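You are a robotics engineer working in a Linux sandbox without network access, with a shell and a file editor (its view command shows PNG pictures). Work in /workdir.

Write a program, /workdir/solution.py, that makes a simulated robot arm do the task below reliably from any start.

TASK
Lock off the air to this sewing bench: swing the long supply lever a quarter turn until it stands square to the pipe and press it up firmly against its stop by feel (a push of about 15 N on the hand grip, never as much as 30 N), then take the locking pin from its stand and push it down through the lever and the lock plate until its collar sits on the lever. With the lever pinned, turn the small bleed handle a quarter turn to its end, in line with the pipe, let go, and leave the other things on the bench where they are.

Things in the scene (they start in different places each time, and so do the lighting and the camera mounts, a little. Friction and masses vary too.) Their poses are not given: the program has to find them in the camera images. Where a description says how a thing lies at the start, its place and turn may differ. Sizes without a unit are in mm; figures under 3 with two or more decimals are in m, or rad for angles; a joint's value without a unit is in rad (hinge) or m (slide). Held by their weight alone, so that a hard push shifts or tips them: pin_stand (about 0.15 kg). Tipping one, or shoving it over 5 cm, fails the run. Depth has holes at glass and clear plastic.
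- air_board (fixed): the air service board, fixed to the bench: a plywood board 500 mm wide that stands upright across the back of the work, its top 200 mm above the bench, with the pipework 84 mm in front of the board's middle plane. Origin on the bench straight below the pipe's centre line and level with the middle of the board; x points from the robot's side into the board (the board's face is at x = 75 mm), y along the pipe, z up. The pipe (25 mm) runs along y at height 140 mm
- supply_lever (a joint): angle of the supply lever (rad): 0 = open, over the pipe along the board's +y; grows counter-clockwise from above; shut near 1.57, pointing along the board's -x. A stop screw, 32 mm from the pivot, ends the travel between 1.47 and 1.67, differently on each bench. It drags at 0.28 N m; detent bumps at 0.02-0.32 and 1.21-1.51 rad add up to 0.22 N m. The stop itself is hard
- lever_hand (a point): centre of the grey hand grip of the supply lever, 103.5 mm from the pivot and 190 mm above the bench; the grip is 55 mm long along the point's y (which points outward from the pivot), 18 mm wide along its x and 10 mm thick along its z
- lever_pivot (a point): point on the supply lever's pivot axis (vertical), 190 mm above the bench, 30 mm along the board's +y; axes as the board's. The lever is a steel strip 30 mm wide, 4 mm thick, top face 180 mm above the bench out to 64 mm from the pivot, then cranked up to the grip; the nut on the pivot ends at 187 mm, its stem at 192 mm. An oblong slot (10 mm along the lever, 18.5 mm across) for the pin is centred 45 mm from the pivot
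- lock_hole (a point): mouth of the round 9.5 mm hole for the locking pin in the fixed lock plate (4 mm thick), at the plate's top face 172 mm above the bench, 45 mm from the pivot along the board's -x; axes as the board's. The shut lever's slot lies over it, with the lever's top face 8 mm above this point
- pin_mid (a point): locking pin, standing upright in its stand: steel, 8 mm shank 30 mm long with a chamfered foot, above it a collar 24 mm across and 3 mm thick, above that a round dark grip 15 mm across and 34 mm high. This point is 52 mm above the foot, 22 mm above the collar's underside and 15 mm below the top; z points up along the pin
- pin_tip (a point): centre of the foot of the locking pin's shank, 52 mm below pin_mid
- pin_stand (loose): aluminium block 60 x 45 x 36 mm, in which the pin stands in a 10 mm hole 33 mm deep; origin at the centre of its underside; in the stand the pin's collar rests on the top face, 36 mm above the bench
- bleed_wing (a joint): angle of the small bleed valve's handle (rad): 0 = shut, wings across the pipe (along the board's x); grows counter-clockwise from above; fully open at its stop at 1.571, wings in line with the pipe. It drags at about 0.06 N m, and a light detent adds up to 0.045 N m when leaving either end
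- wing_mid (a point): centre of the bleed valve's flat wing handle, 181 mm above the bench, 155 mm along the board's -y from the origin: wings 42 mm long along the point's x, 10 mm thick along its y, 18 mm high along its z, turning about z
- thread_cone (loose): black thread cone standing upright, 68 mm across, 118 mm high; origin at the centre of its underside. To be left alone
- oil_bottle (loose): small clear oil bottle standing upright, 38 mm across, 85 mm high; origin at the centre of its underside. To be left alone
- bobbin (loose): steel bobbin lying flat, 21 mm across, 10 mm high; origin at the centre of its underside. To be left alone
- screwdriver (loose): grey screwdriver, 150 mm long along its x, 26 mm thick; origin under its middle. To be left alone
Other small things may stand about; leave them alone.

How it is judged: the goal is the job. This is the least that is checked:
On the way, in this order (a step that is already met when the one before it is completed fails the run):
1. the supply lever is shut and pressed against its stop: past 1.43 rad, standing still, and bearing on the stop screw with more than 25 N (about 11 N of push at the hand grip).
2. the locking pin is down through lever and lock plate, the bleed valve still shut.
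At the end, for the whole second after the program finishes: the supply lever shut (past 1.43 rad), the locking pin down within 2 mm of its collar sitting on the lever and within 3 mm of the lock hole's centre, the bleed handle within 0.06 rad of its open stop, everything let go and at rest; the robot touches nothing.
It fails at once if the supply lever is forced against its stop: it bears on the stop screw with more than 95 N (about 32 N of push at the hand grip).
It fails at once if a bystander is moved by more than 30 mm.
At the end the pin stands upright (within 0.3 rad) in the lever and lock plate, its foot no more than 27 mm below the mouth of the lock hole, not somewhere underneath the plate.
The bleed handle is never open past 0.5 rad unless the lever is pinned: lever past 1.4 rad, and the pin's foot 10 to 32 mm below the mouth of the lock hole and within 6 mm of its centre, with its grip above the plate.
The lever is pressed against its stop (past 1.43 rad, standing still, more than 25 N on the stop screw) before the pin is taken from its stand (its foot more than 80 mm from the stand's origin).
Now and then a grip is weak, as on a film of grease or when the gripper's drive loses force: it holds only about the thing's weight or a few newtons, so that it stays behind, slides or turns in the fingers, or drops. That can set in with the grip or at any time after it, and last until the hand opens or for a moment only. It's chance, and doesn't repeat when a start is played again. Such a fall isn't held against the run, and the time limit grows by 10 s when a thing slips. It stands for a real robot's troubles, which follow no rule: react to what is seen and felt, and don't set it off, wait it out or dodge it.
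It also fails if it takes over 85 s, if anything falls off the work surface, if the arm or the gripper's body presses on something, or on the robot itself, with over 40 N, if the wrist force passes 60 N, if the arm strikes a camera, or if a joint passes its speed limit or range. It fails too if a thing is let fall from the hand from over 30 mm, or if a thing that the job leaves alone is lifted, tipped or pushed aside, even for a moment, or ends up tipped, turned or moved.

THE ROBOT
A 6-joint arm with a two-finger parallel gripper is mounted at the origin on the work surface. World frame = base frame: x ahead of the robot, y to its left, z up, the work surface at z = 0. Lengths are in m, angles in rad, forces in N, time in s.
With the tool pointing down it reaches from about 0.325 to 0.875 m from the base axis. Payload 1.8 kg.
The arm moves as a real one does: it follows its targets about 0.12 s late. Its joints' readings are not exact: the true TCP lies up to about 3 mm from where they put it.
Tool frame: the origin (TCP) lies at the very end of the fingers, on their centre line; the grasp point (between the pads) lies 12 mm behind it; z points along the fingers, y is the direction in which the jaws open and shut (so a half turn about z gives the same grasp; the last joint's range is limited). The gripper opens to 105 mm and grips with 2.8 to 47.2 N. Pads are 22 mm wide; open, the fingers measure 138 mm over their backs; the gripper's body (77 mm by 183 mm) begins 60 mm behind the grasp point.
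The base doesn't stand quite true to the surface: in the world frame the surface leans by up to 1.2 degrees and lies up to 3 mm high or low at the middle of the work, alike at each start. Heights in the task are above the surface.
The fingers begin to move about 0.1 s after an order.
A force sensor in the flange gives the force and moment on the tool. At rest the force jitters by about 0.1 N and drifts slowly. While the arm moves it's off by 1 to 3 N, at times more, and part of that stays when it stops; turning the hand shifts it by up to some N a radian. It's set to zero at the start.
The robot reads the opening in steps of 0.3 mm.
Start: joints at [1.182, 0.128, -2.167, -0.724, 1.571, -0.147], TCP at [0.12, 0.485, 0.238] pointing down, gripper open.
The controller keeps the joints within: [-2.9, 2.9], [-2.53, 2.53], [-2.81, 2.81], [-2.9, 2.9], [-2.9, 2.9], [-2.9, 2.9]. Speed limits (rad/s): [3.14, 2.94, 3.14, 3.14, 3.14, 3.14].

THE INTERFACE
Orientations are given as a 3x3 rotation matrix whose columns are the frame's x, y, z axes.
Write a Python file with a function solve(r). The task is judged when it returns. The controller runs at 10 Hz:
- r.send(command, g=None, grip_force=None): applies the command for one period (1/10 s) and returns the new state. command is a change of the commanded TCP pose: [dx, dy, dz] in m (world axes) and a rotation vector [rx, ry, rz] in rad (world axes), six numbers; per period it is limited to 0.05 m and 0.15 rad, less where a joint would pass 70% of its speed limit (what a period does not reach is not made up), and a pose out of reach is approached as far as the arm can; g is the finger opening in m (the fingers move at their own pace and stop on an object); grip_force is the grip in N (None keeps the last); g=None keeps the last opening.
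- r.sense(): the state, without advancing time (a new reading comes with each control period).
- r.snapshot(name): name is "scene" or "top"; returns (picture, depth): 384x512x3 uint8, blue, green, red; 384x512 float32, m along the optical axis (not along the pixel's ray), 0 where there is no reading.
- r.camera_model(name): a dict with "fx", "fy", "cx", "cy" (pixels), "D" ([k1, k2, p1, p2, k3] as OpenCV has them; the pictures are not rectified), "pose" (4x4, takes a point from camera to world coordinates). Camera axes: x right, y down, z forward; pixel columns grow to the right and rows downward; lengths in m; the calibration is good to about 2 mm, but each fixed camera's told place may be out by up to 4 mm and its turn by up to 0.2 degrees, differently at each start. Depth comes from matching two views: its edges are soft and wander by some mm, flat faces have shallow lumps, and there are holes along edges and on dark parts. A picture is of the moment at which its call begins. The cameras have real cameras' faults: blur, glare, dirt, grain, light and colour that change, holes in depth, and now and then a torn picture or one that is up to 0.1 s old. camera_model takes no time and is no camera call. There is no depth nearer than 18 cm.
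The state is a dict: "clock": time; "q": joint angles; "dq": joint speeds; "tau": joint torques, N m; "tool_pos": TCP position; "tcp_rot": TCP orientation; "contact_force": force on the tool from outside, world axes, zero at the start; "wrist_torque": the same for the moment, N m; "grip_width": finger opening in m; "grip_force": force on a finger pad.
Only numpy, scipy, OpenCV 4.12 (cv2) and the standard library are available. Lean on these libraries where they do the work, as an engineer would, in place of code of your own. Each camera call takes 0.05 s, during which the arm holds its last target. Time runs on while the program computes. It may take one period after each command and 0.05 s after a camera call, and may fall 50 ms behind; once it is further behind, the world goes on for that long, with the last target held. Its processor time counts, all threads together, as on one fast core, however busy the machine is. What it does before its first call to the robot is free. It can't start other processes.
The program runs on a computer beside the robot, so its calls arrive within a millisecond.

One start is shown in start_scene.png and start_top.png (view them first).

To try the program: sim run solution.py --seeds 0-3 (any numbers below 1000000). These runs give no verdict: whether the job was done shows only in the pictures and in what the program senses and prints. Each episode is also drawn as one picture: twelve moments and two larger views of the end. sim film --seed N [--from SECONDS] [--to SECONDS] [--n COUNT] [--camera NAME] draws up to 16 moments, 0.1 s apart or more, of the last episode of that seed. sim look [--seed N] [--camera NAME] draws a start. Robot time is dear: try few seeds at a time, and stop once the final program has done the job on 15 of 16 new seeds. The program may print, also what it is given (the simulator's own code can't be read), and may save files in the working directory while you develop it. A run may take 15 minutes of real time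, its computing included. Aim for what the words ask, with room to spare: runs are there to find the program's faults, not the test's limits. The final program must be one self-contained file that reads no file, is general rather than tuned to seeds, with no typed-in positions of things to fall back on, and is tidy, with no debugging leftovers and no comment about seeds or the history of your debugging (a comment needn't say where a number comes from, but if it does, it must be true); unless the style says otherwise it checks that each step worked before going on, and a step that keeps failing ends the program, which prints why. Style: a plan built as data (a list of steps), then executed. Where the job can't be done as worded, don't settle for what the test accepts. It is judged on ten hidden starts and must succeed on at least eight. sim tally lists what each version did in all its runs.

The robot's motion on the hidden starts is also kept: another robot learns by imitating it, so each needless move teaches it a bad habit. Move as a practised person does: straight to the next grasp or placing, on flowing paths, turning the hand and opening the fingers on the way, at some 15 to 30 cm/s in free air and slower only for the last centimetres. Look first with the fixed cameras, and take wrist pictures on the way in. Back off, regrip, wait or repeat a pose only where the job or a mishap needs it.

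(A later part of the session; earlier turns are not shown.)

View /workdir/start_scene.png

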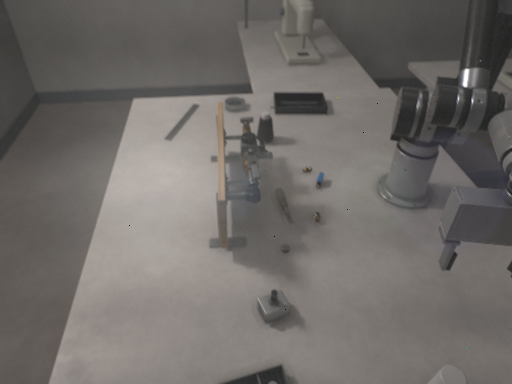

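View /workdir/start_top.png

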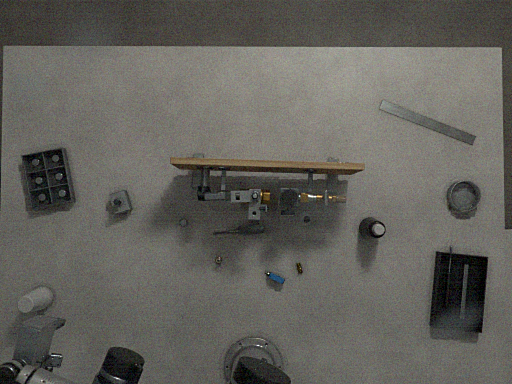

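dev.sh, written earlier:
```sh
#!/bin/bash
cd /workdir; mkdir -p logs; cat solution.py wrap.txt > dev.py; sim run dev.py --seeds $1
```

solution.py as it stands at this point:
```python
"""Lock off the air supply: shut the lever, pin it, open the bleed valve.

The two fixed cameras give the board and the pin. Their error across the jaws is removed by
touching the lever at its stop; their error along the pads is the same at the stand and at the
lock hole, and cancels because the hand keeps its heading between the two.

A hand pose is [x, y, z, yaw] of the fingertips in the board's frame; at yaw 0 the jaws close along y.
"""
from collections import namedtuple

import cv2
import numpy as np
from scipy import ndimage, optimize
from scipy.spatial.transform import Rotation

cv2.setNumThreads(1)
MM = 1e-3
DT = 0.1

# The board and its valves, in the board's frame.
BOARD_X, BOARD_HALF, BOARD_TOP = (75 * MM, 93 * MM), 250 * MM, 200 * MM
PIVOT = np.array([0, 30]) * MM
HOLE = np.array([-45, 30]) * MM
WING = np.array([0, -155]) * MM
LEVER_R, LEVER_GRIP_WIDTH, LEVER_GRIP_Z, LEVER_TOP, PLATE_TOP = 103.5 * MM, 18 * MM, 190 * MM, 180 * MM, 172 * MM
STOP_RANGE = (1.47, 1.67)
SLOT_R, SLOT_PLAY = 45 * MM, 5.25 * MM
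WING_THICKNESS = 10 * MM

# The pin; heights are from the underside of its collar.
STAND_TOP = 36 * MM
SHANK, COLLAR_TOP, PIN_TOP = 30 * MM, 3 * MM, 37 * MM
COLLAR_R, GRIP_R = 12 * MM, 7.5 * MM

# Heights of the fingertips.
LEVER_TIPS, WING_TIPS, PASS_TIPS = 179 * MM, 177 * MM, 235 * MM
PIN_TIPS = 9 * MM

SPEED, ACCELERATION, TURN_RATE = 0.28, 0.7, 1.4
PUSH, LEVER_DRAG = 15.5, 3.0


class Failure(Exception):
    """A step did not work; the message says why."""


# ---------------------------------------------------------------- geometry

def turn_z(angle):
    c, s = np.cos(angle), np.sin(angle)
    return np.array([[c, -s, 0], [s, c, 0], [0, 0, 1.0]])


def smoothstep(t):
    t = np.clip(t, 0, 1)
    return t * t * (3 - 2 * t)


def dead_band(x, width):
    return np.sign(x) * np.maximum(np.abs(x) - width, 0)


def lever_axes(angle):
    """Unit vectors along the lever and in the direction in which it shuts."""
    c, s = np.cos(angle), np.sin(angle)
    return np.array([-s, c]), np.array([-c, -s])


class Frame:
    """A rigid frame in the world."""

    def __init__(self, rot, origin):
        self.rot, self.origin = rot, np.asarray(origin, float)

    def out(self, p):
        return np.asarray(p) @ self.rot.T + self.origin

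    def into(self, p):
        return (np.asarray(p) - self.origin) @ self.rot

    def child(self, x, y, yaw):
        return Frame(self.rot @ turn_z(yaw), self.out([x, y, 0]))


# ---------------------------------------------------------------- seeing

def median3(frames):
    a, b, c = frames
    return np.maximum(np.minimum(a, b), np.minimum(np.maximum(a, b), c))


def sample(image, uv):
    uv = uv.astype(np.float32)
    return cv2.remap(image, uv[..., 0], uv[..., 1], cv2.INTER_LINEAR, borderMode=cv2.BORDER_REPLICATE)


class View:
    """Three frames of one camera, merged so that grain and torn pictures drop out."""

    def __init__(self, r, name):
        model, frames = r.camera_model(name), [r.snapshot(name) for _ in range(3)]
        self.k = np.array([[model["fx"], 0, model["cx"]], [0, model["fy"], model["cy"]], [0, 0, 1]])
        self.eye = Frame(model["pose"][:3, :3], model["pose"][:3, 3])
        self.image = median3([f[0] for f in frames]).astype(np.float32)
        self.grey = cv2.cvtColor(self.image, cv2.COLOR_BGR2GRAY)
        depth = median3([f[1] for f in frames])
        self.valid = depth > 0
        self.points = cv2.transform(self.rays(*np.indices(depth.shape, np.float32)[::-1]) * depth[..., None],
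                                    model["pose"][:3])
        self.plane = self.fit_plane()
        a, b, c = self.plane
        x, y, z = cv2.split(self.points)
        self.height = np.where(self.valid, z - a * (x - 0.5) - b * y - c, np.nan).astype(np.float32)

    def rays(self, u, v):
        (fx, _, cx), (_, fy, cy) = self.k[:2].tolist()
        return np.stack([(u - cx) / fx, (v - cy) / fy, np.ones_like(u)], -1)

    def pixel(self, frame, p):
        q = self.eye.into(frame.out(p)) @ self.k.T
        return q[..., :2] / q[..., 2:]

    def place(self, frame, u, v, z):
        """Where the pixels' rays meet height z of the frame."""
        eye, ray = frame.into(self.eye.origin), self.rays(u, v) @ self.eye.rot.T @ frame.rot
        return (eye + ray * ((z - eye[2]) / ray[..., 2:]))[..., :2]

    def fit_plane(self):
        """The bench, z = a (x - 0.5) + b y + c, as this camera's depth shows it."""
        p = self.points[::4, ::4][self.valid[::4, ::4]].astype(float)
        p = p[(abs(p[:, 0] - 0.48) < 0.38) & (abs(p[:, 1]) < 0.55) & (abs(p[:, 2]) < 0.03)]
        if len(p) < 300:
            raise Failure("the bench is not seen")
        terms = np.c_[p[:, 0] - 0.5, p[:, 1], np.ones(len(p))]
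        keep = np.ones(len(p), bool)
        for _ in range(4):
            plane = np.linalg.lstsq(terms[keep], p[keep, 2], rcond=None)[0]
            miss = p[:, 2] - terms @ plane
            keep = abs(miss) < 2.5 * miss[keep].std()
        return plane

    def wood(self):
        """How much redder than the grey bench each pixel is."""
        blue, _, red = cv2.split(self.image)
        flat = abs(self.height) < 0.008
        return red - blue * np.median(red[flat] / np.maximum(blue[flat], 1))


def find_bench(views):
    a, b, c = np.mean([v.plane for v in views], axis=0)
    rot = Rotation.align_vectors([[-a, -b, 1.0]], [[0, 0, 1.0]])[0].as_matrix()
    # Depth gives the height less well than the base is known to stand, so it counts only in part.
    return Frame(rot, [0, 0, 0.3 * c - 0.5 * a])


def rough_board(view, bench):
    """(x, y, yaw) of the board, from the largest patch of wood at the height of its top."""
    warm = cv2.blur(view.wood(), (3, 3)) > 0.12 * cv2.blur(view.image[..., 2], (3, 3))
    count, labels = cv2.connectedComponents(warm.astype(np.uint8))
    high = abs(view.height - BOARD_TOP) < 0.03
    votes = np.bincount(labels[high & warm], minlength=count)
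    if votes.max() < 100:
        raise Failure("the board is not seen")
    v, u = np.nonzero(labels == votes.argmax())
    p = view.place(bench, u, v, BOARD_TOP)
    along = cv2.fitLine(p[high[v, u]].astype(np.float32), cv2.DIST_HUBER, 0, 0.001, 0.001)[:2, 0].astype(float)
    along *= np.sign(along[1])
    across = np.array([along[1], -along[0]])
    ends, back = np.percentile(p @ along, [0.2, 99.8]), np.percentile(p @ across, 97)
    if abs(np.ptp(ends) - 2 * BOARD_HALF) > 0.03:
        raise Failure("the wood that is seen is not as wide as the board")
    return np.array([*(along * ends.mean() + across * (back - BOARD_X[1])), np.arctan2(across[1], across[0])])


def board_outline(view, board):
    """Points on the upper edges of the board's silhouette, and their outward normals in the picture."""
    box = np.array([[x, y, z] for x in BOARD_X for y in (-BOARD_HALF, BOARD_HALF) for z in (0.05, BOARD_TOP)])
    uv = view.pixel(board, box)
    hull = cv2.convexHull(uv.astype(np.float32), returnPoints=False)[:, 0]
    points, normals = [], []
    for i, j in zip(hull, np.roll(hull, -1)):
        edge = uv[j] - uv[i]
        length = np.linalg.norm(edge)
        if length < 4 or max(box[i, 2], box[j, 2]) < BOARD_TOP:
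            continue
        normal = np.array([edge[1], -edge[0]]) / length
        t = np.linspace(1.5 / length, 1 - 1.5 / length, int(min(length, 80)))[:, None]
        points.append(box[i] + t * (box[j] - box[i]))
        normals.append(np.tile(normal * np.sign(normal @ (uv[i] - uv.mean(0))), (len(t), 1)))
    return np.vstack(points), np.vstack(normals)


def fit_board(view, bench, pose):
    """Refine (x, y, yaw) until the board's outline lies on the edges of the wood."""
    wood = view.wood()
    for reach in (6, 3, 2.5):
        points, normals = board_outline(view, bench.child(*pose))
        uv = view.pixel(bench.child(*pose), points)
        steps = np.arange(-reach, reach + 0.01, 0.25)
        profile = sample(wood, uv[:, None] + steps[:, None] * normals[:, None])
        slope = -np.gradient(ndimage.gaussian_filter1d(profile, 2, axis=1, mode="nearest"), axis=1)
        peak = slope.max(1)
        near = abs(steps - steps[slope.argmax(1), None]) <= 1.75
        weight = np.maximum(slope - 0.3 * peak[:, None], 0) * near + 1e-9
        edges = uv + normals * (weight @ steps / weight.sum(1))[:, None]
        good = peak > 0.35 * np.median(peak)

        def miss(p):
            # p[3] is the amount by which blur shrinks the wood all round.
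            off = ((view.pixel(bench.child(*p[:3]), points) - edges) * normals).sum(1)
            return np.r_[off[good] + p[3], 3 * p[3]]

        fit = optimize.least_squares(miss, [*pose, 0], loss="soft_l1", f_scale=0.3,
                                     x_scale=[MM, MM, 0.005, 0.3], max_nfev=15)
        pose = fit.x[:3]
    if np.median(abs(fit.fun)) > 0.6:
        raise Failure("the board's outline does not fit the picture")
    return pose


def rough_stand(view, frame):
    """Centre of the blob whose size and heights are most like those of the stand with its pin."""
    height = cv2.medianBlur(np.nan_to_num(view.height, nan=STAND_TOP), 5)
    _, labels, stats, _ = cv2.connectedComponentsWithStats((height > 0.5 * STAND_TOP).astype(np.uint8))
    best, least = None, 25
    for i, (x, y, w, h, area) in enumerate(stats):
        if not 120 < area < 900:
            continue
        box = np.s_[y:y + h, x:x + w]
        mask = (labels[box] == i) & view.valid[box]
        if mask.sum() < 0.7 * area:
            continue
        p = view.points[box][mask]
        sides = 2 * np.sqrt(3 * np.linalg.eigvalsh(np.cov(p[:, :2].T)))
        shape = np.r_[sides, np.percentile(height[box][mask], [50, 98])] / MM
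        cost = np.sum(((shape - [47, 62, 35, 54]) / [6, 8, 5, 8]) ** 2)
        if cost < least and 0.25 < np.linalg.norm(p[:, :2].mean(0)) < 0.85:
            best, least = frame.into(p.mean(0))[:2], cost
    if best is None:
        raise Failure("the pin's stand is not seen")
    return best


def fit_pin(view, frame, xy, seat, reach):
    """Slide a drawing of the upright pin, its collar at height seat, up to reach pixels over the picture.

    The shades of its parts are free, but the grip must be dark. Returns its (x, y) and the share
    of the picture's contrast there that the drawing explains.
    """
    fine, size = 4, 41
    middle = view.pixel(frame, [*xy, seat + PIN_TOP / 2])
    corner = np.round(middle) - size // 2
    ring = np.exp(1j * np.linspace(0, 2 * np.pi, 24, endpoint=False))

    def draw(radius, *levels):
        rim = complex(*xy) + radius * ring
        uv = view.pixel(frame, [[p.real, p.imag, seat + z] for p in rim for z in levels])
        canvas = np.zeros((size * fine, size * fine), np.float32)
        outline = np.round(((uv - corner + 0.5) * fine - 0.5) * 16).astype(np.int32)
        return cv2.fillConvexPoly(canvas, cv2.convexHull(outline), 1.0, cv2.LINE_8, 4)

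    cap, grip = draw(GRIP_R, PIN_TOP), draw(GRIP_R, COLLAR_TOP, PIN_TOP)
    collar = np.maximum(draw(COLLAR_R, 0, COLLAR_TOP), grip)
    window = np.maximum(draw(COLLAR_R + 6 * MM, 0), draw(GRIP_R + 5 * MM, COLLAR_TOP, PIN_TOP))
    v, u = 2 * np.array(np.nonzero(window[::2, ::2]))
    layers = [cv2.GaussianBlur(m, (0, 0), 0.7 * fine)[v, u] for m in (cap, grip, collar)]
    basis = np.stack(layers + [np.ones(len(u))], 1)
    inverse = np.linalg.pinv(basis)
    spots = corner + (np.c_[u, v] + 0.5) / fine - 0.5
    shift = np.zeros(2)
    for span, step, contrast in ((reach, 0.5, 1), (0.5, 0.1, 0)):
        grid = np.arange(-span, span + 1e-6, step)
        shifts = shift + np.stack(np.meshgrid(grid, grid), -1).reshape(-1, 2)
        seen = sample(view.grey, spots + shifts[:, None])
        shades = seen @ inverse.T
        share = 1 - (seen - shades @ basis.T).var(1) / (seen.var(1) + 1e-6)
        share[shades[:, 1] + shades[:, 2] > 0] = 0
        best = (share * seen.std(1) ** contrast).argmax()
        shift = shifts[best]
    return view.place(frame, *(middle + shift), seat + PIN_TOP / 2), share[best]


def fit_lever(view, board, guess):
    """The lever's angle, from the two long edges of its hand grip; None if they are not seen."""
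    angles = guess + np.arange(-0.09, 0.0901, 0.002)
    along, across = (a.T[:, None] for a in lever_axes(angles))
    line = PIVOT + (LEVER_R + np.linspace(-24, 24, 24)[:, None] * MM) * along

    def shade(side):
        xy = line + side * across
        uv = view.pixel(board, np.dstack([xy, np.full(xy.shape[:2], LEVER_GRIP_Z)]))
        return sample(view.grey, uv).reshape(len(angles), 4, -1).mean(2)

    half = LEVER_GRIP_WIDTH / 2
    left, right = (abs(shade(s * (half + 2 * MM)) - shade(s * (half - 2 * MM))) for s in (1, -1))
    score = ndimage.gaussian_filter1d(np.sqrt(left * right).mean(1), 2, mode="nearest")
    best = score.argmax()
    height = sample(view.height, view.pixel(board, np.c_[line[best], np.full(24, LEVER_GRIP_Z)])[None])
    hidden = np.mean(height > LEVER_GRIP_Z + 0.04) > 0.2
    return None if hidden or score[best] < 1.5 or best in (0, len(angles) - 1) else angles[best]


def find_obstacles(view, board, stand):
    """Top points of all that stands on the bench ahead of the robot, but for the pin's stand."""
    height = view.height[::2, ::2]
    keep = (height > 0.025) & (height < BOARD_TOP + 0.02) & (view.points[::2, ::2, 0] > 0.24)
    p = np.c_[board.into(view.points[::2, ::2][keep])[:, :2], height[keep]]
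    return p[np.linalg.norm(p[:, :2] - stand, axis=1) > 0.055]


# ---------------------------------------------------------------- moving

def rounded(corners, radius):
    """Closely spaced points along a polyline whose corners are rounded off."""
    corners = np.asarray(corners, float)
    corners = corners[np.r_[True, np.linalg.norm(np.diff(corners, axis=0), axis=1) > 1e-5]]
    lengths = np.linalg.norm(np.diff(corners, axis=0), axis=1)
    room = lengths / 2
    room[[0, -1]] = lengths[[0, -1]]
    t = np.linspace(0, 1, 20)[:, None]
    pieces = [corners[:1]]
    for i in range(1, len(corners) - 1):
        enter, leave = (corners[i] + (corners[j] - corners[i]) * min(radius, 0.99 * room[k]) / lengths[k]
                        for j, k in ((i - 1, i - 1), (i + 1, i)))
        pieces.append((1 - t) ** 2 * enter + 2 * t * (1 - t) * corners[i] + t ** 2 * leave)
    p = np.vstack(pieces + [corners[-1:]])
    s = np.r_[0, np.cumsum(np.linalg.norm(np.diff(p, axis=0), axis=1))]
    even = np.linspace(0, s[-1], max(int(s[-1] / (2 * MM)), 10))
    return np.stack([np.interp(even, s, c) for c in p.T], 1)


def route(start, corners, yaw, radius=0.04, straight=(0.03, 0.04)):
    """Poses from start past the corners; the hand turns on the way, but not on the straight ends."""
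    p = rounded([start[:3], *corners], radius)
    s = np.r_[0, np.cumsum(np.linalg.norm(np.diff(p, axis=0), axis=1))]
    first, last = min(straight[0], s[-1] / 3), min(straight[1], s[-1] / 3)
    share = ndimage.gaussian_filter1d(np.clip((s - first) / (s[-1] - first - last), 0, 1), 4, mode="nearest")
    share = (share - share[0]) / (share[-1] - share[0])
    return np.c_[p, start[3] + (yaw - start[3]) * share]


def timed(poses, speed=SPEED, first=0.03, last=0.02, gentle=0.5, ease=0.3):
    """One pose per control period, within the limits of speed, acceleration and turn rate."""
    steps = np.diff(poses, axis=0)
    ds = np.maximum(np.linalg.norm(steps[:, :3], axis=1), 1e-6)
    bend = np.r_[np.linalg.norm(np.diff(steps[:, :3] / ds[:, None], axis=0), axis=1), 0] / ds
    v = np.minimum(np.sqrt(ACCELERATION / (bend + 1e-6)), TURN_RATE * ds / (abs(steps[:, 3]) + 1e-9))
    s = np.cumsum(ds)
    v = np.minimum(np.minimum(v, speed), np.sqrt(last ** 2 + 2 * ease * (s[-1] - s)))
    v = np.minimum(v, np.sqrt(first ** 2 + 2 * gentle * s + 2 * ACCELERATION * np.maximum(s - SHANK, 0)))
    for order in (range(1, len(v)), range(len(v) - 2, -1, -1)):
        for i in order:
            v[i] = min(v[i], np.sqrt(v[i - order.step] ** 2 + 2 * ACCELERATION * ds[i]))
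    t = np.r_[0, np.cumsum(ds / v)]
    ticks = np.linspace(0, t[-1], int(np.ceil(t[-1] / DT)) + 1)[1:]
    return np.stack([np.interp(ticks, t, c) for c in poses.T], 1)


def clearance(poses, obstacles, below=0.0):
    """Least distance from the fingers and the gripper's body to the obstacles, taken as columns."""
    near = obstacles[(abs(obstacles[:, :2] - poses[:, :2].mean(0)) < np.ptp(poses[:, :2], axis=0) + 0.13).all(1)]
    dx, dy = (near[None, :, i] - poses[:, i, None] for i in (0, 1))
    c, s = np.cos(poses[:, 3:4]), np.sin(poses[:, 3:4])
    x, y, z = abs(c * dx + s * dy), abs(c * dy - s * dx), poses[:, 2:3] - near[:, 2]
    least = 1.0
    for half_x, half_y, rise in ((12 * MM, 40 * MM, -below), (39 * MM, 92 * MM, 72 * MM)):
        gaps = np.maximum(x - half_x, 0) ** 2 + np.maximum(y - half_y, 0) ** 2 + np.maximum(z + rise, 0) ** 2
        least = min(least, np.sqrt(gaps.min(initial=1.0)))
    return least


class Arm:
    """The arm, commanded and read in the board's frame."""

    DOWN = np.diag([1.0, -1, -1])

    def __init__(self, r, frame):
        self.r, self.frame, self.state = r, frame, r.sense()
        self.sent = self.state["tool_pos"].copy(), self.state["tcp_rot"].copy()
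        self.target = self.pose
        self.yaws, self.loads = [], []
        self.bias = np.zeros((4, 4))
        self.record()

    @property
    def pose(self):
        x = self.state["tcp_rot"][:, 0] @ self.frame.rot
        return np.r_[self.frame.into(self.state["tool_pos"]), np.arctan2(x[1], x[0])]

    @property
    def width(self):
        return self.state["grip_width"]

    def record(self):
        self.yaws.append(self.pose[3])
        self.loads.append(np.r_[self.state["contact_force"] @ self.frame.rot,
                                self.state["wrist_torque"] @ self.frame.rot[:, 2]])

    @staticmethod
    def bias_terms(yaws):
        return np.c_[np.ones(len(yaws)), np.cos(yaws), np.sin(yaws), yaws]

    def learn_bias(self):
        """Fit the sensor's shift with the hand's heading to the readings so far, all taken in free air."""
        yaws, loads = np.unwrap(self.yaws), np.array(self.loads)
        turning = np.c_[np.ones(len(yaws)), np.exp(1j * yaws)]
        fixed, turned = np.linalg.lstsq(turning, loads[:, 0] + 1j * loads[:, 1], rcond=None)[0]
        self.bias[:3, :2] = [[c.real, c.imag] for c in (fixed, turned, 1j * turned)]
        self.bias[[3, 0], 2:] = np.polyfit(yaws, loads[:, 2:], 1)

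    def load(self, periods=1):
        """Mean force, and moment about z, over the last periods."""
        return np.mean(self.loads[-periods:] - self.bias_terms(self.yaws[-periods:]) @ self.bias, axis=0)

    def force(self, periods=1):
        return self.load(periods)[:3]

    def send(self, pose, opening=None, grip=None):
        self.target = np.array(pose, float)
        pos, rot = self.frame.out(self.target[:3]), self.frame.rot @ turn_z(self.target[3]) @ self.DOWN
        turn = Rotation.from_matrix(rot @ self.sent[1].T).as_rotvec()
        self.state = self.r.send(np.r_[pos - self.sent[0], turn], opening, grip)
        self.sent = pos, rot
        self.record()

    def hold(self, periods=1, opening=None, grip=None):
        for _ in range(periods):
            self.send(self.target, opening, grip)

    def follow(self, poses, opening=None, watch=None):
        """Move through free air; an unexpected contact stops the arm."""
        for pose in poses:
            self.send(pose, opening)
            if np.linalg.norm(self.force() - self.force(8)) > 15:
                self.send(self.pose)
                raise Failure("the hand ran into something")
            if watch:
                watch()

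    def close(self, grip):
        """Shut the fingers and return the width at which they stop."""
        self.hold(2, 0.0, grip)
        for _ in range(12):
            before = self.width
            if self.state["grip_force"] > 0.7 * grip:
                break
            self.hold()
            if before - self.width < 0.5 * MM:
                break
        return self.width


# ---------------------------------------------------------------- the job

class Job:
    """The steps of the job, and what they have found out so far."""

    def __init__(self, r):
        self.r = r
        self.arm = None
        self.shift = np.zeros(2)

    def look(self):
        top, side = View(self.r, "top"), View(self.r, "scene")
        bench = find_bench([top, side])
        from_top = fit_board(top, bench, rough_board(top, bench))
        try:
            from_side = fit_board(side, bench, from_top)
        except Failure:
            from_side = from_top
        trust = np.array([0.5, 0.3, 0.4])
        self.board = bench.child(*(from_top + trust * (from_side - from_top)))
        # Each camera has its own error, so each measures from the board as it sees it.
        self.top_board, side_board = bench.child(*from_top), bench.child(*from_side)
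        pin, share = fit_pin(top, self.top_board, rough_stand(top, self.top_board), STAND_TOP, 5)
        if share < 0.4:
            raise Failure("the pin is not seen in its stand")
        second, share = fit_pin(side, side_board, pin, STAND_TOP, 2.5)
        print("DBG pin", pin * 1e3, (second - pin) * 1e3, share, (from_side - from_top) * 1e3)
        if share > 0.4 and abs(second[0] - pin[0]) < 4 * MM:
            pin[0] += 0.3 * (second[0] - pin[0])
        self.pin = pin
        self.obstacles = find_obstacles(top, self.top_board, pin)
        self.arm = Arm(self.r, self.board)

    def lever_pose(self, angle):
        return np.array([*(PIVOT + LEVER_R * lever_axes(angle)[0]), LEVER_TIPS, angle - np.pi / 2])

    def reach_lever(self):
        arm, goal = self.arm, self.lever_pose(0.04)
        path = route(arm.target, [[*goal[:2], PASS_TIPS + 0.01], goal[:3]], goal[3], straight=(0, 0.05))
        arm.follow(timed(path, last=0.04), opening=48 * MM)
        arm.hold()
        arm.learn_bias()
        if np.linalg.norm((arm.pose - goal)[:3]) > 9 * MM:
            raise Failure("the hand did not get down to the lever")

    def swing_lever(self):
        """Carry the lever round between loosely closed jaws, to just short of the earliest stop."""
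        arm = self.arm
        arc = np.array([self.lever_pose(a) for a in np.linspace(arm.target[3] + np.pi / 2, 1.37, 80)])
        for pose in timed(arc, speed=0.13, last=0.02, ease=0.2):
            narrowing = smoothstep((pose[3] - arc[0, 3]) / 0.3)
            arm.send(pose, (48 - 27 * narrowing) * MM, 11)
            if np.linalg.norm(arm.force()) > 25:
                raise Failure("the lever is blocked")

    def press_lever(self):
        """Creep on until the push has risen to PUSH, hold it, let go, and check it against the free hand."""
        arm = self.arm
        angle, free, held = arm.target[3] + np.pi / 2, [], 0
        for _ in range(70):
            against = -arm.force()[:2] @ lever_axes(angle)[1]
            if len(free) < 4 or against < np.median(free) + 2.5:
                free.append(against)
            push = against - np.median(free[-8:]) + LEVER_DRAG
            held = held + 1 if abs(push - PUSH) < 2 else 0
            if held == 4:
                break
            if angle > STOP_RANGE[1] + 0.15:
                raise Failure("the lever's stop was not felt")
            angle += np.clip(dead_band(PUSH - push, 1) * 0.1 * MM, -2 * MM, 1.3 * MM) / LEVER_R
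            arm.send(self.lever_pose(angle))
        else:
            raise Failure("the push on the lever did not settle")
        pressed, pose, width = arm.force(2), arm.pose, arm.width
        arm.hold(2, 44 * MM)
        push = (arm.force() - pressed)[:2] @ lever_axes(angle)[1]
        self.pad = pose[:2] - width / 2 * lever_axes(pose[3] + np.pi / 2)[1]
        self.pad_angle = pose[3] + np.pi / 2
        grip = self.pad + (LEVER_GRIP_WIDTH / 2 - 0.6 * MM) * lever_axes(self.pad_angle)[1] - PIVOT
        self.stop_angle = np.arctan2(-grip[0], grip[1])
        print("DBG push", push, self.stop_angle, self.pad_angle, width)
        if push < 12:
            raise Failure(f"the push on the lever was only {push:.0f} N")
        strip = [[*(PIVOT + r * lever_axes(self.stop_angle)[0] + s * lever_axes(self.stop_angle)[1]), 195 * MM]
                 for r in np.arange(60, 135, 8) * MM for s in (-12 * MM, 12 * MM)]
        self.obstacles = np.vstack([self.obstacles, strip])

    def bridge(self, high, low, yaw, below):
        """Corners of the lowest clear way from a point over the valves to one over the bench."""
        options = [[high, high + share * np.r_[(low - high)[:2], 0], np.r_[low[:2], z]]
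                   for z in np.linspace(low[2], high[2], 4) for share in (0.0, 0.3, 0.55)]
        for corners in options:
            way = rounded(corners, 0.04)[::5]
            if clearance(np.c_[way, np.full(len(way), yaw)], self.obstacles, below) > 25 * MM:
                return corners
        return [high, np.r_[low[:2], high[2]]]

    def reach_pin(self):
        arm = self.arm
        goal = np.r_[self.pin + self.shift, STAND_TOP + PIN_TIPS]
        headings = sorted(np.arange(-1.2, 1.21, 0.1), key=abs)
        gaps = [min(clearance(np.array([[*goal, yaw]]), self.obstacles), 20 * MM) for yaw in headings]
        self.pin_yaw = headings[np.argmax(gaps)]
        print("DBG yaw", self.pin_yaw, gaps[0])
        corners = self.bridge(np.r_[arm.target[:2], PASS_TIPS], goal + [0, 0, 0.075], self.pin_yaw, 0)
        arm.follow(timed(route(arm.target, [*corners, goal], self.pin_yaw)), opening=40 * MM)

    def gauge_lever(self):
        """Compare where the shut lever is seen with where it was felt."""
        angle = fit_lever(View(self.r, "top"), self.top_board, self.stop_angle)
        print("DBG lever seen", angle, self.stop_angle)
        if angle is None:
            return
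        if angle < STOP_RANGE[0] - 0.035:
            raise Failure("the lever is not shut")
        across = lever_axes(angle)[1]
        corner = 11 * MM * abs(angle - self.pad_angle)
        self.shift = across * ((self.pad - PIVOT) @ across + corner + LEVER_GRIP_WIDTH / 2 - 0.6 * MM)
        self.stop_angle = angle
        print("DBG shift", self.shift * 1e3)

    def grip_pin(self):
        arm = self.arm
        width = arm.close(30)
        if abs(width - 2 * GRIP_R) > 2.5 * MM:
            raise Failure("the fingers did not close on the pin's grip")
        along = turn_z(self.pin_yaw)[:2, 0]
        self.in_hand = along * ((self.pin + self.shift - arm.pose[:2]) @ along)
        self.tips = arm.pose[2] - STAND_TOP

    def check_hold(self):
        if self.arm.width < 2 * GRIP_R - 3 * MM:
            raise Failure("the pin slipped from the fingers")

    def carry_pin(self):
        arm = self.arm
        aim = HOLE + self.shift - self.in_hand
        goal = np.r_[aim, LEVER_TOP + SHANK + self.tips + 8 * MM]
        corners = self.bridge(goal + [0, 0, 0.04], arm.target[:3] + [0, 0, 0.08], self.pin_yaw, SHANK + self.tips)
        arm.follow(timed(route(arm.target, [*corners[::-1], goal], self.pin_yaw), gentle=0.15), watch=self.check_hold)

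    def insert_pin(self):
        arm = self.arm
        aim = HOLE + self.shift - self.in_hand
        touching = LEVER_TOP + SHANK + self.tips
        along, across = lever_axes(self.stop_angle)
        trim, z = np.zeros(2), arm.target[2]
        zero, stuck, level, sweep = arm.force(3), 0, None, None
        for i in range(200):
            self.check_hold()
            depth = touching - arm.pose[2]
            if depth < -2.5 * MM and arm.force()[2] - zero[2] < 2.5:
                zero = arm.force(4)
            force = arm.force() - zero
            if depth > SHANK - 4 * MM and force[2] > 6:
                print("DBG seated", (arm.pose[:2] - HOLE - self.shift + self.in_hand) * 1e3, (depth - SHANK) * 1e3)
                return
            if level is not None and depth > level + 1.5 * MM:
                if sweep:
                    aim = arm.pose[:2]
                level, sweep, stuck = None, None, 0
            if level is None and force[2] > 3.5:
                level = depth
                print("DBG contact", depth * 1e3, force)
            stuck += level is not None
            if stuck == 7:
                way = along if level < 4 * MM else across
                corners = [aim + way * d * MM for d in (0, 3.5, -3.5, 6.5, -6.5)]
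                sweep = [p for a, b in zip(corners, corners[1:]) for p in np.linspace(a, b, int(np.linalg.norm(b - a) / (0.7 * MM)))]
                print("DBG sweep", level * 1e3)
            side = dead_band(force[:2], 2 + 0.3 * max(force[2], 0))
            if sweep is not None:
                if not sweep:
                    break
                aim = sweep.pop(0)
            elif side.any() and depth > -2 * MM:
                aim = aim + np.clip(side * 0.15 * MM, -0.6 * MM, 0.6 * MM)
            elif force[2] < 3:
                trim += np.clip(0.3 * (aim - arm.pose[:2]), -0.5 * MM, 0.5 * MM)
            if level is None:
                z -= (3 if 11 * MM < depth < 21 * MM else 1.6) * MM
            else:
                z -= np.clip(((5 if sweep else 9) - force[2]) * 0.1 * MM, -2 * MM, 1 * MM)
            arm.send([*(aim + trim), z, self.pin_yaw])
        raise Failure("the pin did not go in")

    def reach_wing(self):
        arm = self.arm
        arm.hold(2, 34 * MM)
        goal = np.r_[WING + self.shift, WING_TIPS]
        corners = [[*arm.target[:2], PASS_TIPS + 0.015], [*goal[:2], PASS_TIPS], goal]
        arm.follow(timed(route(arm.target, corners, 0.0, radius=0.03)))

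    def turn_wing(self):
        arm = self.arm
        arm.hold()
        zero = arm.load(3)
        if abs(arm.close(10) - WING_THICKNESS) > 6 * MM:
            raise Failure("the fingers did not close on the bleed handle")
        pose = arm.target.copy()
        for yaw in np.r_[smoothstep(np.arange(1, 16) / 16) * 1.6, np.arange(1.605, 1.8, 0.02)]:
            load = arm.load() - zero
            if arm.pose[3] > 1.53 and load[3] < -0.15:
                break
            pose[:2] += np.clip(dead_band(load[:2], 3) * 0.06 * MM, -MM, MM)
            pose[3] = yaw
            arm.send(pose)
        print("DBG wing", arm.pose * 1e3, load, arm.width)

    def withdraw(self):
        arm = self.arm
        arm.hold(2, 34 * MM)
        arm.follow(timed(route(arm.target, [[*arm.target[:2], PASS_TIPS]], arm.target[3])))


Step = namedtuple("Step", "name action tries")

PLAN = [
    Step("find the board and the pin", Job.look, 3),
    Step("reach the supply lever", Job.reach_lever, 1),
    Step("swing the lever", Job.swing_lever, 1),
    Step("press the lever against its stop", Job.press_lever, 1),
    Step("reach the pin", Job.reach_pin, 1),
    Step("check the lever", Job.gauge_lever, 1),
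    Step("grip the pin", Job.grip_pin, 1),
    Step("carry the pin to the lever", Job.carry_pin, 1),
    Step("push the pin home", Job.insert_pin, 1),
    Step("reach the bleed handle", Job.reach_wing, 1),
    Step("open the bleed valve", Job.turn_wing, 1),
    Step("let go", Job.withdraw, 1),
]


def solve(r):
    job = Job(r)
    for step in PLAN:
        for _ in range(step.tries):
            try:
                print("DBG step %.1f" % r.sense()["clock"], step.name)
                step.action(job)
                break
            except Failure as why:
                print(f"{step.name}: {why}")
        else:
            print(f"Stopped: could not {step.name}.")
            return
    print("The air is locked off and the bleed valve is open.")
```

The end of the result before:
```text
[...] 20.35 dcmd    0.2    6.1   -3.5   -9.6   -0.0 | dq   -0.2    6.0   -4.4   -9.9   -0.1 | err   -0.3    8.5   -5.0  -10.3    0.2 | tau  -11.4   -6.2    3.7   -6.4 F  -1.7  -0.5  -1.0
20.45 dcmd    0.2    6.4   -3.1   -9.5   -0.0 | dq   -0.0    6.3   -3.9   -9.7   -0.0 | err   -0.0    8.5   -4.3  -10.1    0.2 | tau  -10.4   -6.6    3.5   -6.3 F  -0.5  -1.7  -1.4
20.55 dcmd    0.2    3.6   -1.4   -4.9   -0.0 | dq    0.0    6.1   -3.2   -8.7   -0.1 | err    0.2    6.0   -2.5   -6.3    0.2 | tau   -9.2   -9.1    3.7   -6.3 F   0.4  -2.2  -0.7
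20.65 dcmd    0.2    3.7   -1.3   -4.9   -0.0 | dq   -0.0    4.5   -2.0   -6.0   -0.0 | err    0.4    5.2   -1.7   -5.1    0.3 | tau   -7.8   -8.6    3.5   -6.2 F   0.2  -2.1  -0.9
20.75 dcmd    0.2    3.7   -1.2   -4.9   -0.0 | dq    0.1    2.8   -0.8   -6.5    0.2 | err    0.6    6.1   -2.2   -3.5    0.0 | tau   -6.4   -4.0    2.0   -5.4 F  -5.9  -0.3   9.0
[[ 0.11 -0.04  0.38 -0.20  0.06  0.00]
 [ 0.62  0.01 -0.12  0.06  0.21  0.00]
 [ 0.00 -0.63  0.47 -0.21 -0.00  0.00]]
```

```bash
cd /workdir; cat > edlib.py <<'E'
s=open('solution.py').read()
def rep(a,b):
    global s
    assert s.count(a)==1,(s.count(a),a)
    s=s.replace(a,b)
def between(a,b,new):
    global s
    i=s.index(a);j=s.index(b,i) if b else len(s);s=s[:i]+new+s[j:]
def save(): open('solution.py','w').write(s)
E
cat > ed2.py <<'E'
from edlib import *
between('    def follow(','    def close(','''    def follow(self, poses, opening=None, watch=None):
        """Move through free air; an unexpected contact stops the arm."""
        free = self.force()
        for pose in poses:
            self.send(pose, opening)
            if np.linalg.norm(self.force() - free) > 15:
                self.send(self.pose)
                raise Bump("the hand ran into something")
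            if watch:
                watch()

    def nudge(self, goal):
        """Move a few millimetres; False if something stands in the way."""
        start, free = self.target, self.force()
        for i in range(1, 11):
            self.send(start + (goal - start) * min(i / 3, 1))
            if np.linalg.norm((self.force() - free)[:2]) > 8 and i > 1:
                return False
            if i > 3 and np.linalg.norm((self.pose - goal)[:3]) < MM:
                break
        return True

''')
rep('''# ---------------------------------------------------------------- geometry
''','''class Bump(Failure):
    """The hand met something where the way should have been free."""


# ---------------------------------------------------------------- geometry
''')
between('    def carry_pin','    def withdraw','''    def carry_pin(self):
        arm = self.arm
        goal = np.r_[HOLE + self.shift - self.in_hand, LEVER_TOP + SHANK + self.tips + 8 * MM]
        corners = self.bridge(goal + [0, 0, 0.04], arm.target[:3] + [0, 0, 0.08], self.pin_yaw, SHANK + self.tips)
        arm.follow(timed(route(arm.target, [*corners[::-1], goal], self.pin_yaw), gentle=0.15), watch=self.check_hold)

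    def lower_pin(self, aim, zero):
        """Go down at aim, giving way to the pin's chamfer, until it goes no further.

        Returns how far its foot should then be below the top of the lever.
        """
        arm = self.arm
        trim, z = np.zeros(2), arm.target[2]
        reached, stalled = -1.0, 0
        while stalled < 10:
            self.check_hold()
            depth = LEVER_TOP + SHANK + self.tips - arm.pose[2]
            force = arm.force() - zero
            if depth > SHANK - 4 * MM and force[2] > 6:
                break
            if depth > SHANK + self.tips + 2 * MM:
                raise Failure("the pin's collar was not felt on the lever")
            reached, stalled = (depth, 0) if depth > reached + 0.5 * MM else (reached, stalled + 1)
            side = dead_band(force[:2], 2 + 0.15 * max(force[2], 0))
            if side.any():
                aim = aim + np.clip(side * 0.2 * MM, -0.8 * MM, 0.8 * MM)
            elif force[2] < 3:
                trim += np.clip(0.3 * (aim - arm.pose[:2]), -0.5 * MM, 0.5 * MM)
            if force[2] < 3:
                z -= (3 if 12 * MM < depth < 22 * MM else 1.6) * MM
            else:
                z -= np.clip(dead_band(14 - force[2], 3) * 0.12 * MM, -2 * MM, MM)
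            arm.send([*(aim + trim), z, self.pin_yaw])
        print("DBG lowered", (arm.pose[:2] - HOLE - self.shift + self.in_hand) * 1e3, depth * 1e3, force)
        return depth

    def insert_pin(self):
        """Push the pin home; if it lands beside the slot, or in the slot beside the hole, try next to that."""
        arm = self.arm
        zero = arm.force(3)
        aim = HOLE + self.shift - self.in_hand
        along, across = lever_axes(self.stop_angle)
        middle = (self.stop_angle - np.pi / 2) * SLOT_R
        on_lever = [aim + across * middle + along * d * MM for d in (3.5, -3.5, 0, 7, -7, 10.5, -10.5)]
        in_slot = [middle + np.copysign(1, middle) * d * MM for d in (3, -3, 0)]
        in_slot.sort(key=lambda d: abs(d) < 2 * MM)
        depth = self.lower_pin(aim, zero)
        walled = False
        while depth < SHANK - 8 * MM:
            walled = walled or depth > 5 * MM
            here = arm.pose
            if not (in_slot if walled else on_lever):
                raise Failure("the pin does not find the lock hole")
            arm.nudge(here + [0, 0, 3 * MM, 0]) or arm.nudge(here + [0, 0, 3 * MM, 0])
            spot = here[:2] + across * (in_slot.pop(0) - (here[:2] - aim) @ across) if walled else on_lever.pop(0)
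            if not arm.nudge(np.r_[spot, arm.target[2], self.pin_yaw]):
                print("DBG wall")
                spot, walled = here[:2], True
            depth = self.lower_pin(spot, zero)

    def release(self, opening):
        self.arm.hold(2, opening)

    def reach_wing(self):
        arm = self.arm
        self.release(2 * GRIP_R + 6 * MM)
        goal = np.r_[WING + self.shift, WING_TIPS]
        corners = [[*arm.target[:2], PASS_TIPS + 0.015], [*goal[:2], PASS_TIPS], goal]
        poses = timed(route(arm.target, corners, self.wing_angle, radius=0.03))
        arm.follow(poses[:4])
        arm.follow(poses[4:], opening=32 * MM)

    def check_pin(self):
        top = View(self.r, "top")
        xy, share = fit_pin(top, self.top_board, HOLE, LEVER_TOP, 2)
        print("DBG pin check", (xy - HOLE) * 1e3, share)

    def turn_wing(self):
        """Turn the handle until its stop is felt, letting the hand drift onto the valve's axis."""
        arm = self.arm
        arm.hold()
        zero = arm.load(2)
        if abs(arm.close(8) - WING_THICKNESS) > 6 * MM:
            raise Failure("the fingers did not close on the bleed handle")
        pose = arm.target.copy()
        count = int(6 + 7 * (np.pi / 2 - pose[3]))
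        yaws = pose[3] + (1.58 - pose[3]) * smoothstep(np.arange(1, count) / count)
        for pose[3] in np.r_[yaws, np.arange(1.585, 1.85, 0.02)]:
            load = arm.load() - zero
            pose[:3] += np.clip(dead_band(load[:3], 3) * np.array([0.08, 0.08, 0.04]) * MM, -MM, MM)
            arm.send(pose)
            # A handle that lags behind the hand prises the pads apart.
            self.wing_angle = min(arm.pose[3] - np.arctan2(max(arm.width - WING_THICKNESS, 0), PAD_WIDTH), np.pi / 2)
            if self.wing_angle > 1.54 and (arm.load() - zero)[3] < -0.14:
                print("DBG wing", arm.pose * 1e3, load, arm.width)
                return
        raise Failure("the bleed handle's stop was not felt")

''')
rep('''        arm.hold(2, 34 * MM)
        arm.follow(timed(route(arm.target, [[*arm.target[:2], PASS_TIPS]], arm.target[3])))''','''        self.release(32 * MM)
        arm.follow(timed(route(arm.target, [[*arm.target[:2], PASS_TIPS]], arm.target[3])))''')
rep('''        self.shift = np.zeros(2)
''','''        self.shift = np.zeros(2)
        self.wing_angle = 0.0
''')
rep('WING_THICKNESS = 10 * MM\n','WING_THICKNESS = 10 * MM\nPAD_WIDTH = 22 * MM\n')
rep('''    Step("open the bleed''','''    Step("check the pin", Job.check_pin, 1),
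    Step("open the bleed''')
save()
E
python3 ed2.py; ./dev.sh 3,5,8-13 | grep -v -e "DBG step" -e drawn -e printed
```

```text
seed 3: ran (31.15 s)
  peaks (forces smoothed over 0.04 s; joint_speed as a share of its limit): {'wrist_N': 19.79, 'joint_speed': 0.45}
    DBG pin [-257.91 -315.01] [-2.59 -8.38] 0.5907539198141019 [1.47 4.64 3.87]
    DBG push 14.709470278738442 1.555705190770749 1.6120908875543896 0.021165000000000003
    DBG yaw 1.1102230246251565e-15 0.02
    DBG lever seen 1.5857051907707491 1.555705190770749
    DBG shift [-0.04  2.8 ]
    DBG lowered [0.79 0.36] 2.8524520407668117 [-4.53  0.35 17.56]
    DBG lowered [-1.01 -2.22] 10.32494235159867 [-4.09  1.75 14.08]
    DBG lowered [-1.27 -2.2 ] 10.519556536873559 [-2.39  2.09 15.06]
    DBG lowered [-1.26 -2.2 ] 10.527480210749008 [-2.45  2.32 14.89]
    DBG lowered [-1.27 -2.2 ] 10.53270845548171 [-2.23  1.98 14.89]
    push the pin home: the pin does not find the lock hole
    Stopped: could not push the pin home.
    LOG 0d1b
seed 5: ran (25.7 s)
  peaks (forces smoothed over 0.04 s; joint_speed as a share of its limit): {'wrist_N': 26.37, 'joint_speed': 0.47}
    DBG pin [-147.52  147.77] [-0.59  3.62] 0.873964562639063 [ 2.93 -2.33  4.74]
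    DBG push 15.755783416656492 1.5718110031243269 1.6229400287726832 0.021165000000000003
    DBG yaw -0.49999999999999933 0.013887126830360877
    DBG lever seen 1.603811003124327 1.5718110031243269
    DBG shift [-0.1   3.09]
    DBG lowered [2.14 0.47] 9.025070330143741 [-4.67 -2.33 17.87]
    DBG lowered [ 1.68 -3.76] 30.155269450531375 [-3.52  0.53 16.56]
    DBG pin check [ 0.13 -1.78] 0.5244423724348898
    DBG wing [  -2.2  -150.17  177.39 1594.35] [-2.04  8.08  0.54 -0.1 ] 0.0102
    The air is locked off and the bleed valve is open.
    LOG bc8d
seed 8: ran (24.15 s, 0.05 s of it while the program computed)
  peaks (forces smoothed over 0.04 s; joint_speed as a share of its limit): {'wrist_N': 24.56, 'joint_speed': 0.47}
    DBG pin [-245.07 -390.36] [2.89 7.12] 0.7293382875283664 [ 2.65 -0.9   1.52]
    DBG push 15.25541396412254 1.5357280998418472 1.5917974741487129 0.021165000000000003
    DBG yaw 1.1102230246251565e-15 0.02
    DBG lever seen 1.5877280998418473 1.5357280998418472
    DBG shift [-0.09  5.3 ]
    DBG lowered [ 0.52 -0.83] 29.503927781535268 [-9.33  5.78 12.26]
    DBG pin check [2.02 2.39] 0.4078510717446653
    DBG wing [  -0.33 -149.01  178.01 1772.91] [ 7.48 -8.   -2.24 -0.13] 0.013515000000000001
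    The air is locked off and the bleed valve is open.
    LOG 6fa5
seed 9: ran (36.05 s, 0.05 s of it while the program computed)
  peaks (forces smoothed over 0.04 s; joint_speed as a share of its limit): {'wrist_N': 28.69, 'joint_speed': 0.47}
    DBG pin [ -77.77 -513.63] [2.78 0.34] 0.4638573117400734 [-9.97 -2.41  1.72]
    DBG push 14.500496512146372 1.4851840847861923 1.5291843201631892 0.021165000000000003
    DBG yaw 1.1102230246251565e-15 0.02
    DBG lever seen 1.4851840847861923 1.4851840847861923
    DBG shift [-0.04 -0.49]
    DBG lowered [1.02 0.44] 4.166924358227714 [-5.34  0.45 18.75]
    DBG lowered [-0.72  4.54] 9.573687197537623 [-2.37  0.26 11.88]
    DBG lowered [-1.31  6.39] 9.155201198388196 [-0.29 -1.67  9.94]
    DBG lowered [-1.6   6.42] 9.015926975090682 [-0.12 -0.83  5.36]
    DBG lowered [-0.63  1.08] 31.067392332741445 [-13.11   0.6   20.14]
    DBG pin check [0.57 2.27] 0.4035359789491827
    DBG wing [  -1.91 -150.94  178.13 1592.77] [ 1.68  2.63 -3.84 -0.08] 0.0102
    The air is locked off and the bleed valve is open.
    LOG 74ef
seed 10: ran (31.45 s)
  peaks (forces smoothed over 0.04 s; joint_speed as a share of its limit): {'wrist_N': 21.21, 'joint_speed': 0.46}
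    DBG pin [-118.19 -363.63] [ 1.37 -7.45] 0.6179797470250534 [-1.74  1.03 -3.08]
    DBG push 14.69411896273541 1.6434611098069734 1.6922650227141063 0.021165000000000003
    DBG yaw 1.1102230246251565e-15 0.02
    DBG lever seen 1.6374611098069733 1.6434611098069734
    DBG shift [ 0.08 -1.23]
    DBG lowered [0.81 0.31] 4.42209287029266 [-5.07 -0.04 18.03]
    DBG lowered [-0.81 -3.31] 9.67151156300486 [-2.69 -0.05 12.6 ]
    DBG lowered [-1.19 -4.98] 9.533717186512025 [-0.26  2.97 14.97]
    DBG lowered [-1.44 -5.03] 9.368642161690033 [0.37 1.41 9.67]
    DBG lowered [-1.43 -5.02] 9.37420476566353 [0.85 1.8  9.61]
    push the pin home: the pin does not find the lock hole
    Stopped: could not push the pin home.
    LOG 0b4b
seed 11: ran (23.35 s, 0.05 s of it while the program computed)
  peaks (forces smoothed over 0.04 s; joint_speed as a share of its limit): {'wrist_N': 17.29, 'joint_speed': 0.47}
    DBG pin [-399.6   382.53] [0.54 2.71] 0.8952752268291283 [ 3.27 -0.01 -1.38]
    DBG push 13.318189846921824 1.461776908773084 1.5131455127428182 0.021165000000000003
    DBG yaw 1.1102230246251565e-15 0.02
    DBG lever seen 1.487776908773084 1.461776908773084
    DBG shift [0.2 2.4]
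    DBG lowered [1.21 0.14] 29.982488978773592 [-2.55 -0.24  9.16]
    DBG pin check [1.9  4.33] 0.3384760240891368
    DBG wing [   1.65 -153.12  178.24 1600.16] [ 3.32 -3.36  2.91 -0.13] 0.0102
    The air is locked off and the bleed valve is open.
    LOG db3d
seed 12: ran (43.0 s)
  peaks (forces smoothed over 0.04 s; joint_speed as a share of its limit): {'wrist_N': 24.44, 'joint_speed': 0.46}
    DBG pin [  -9.1  -584.69] [-2.37  2.12] 0.8591016514212748 [-0.31 -7.88  3.93]
    DBG push 18.27772558992352 1.6197934043821882 1.6659156302090965 0.021165000000000003
    DBG yaw 1.1102230246251565e-15 0.02
    DBG lever seen 1.6177934043821882 1.6197934043821882
    DBG shift [ 0.04 -0.75]
    DBG lowered [2.23 1.44] 0.9884688291696697 [-1.96 -1.28 14.55]
    DBG lowered [-0.77 -2.01] 3.925503165111616 [-4.75 -0.29 17.82]
    DBG lowered [ 2.09 -1.71] 3.5384049990535016 [-4.69 -1.44 13.32]
    DBG lowered [ 2.89 -0.28] 1.8586243135134128 [-2.65 -1.46 19.52]
    DBG lowered [-4.51 -0.95] 4.215361316063176 [ 0.94 -1.51 12.  ]
    DBG wall
    DBG lowered [-2.17  1.55] 30.315681139846813 [-6.75 -3.18 13.55]
    DBG pin check [-1.65  0.79] 0.7916369387848294
    DBG wing [  -1.65 -152.07  178.23 1592.94] [ 1.85  0.97 -6.56 -0.03] 0.0102
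    The air is locked off and the bleed valve is open.
    LOG 138a
seed 13: ran (22.6 s)
  peaks (forces smoothed over 0.04 s; joint_speed as a share of its limit): {'wrist_N': 21.18, 'joint_speed': 0.47}
    DBG pin [-261.83  335.35] [2.15 2.92] 0.9508082239963335 [-11.26  -2.46  -1.13]
    DBG push 13.803646169131646 1.5006390839480452 1.551563150890929 0.021165000000000003
    DBG yaw 1.1102230246251565e-15 0.02
    DBG lever seen 1.4846390839480452 1.5006390839480452
    DBG shift [-0.21 -2.4 ]
    DBG lowered [1.15 0.26] 30.533266974593825 [-1.97  0.59  9.8 ]
    DBG pin check [-0.13 -1.58] 0.2938705056685512
    DBG wing [  -1.95 -154.99  176.87 1591.68] [ 2.54  1.45  2.45 -0.05] 0.0102
    The air is locked off and the bleed valve is open.
    LOG 6aed
8 run
```

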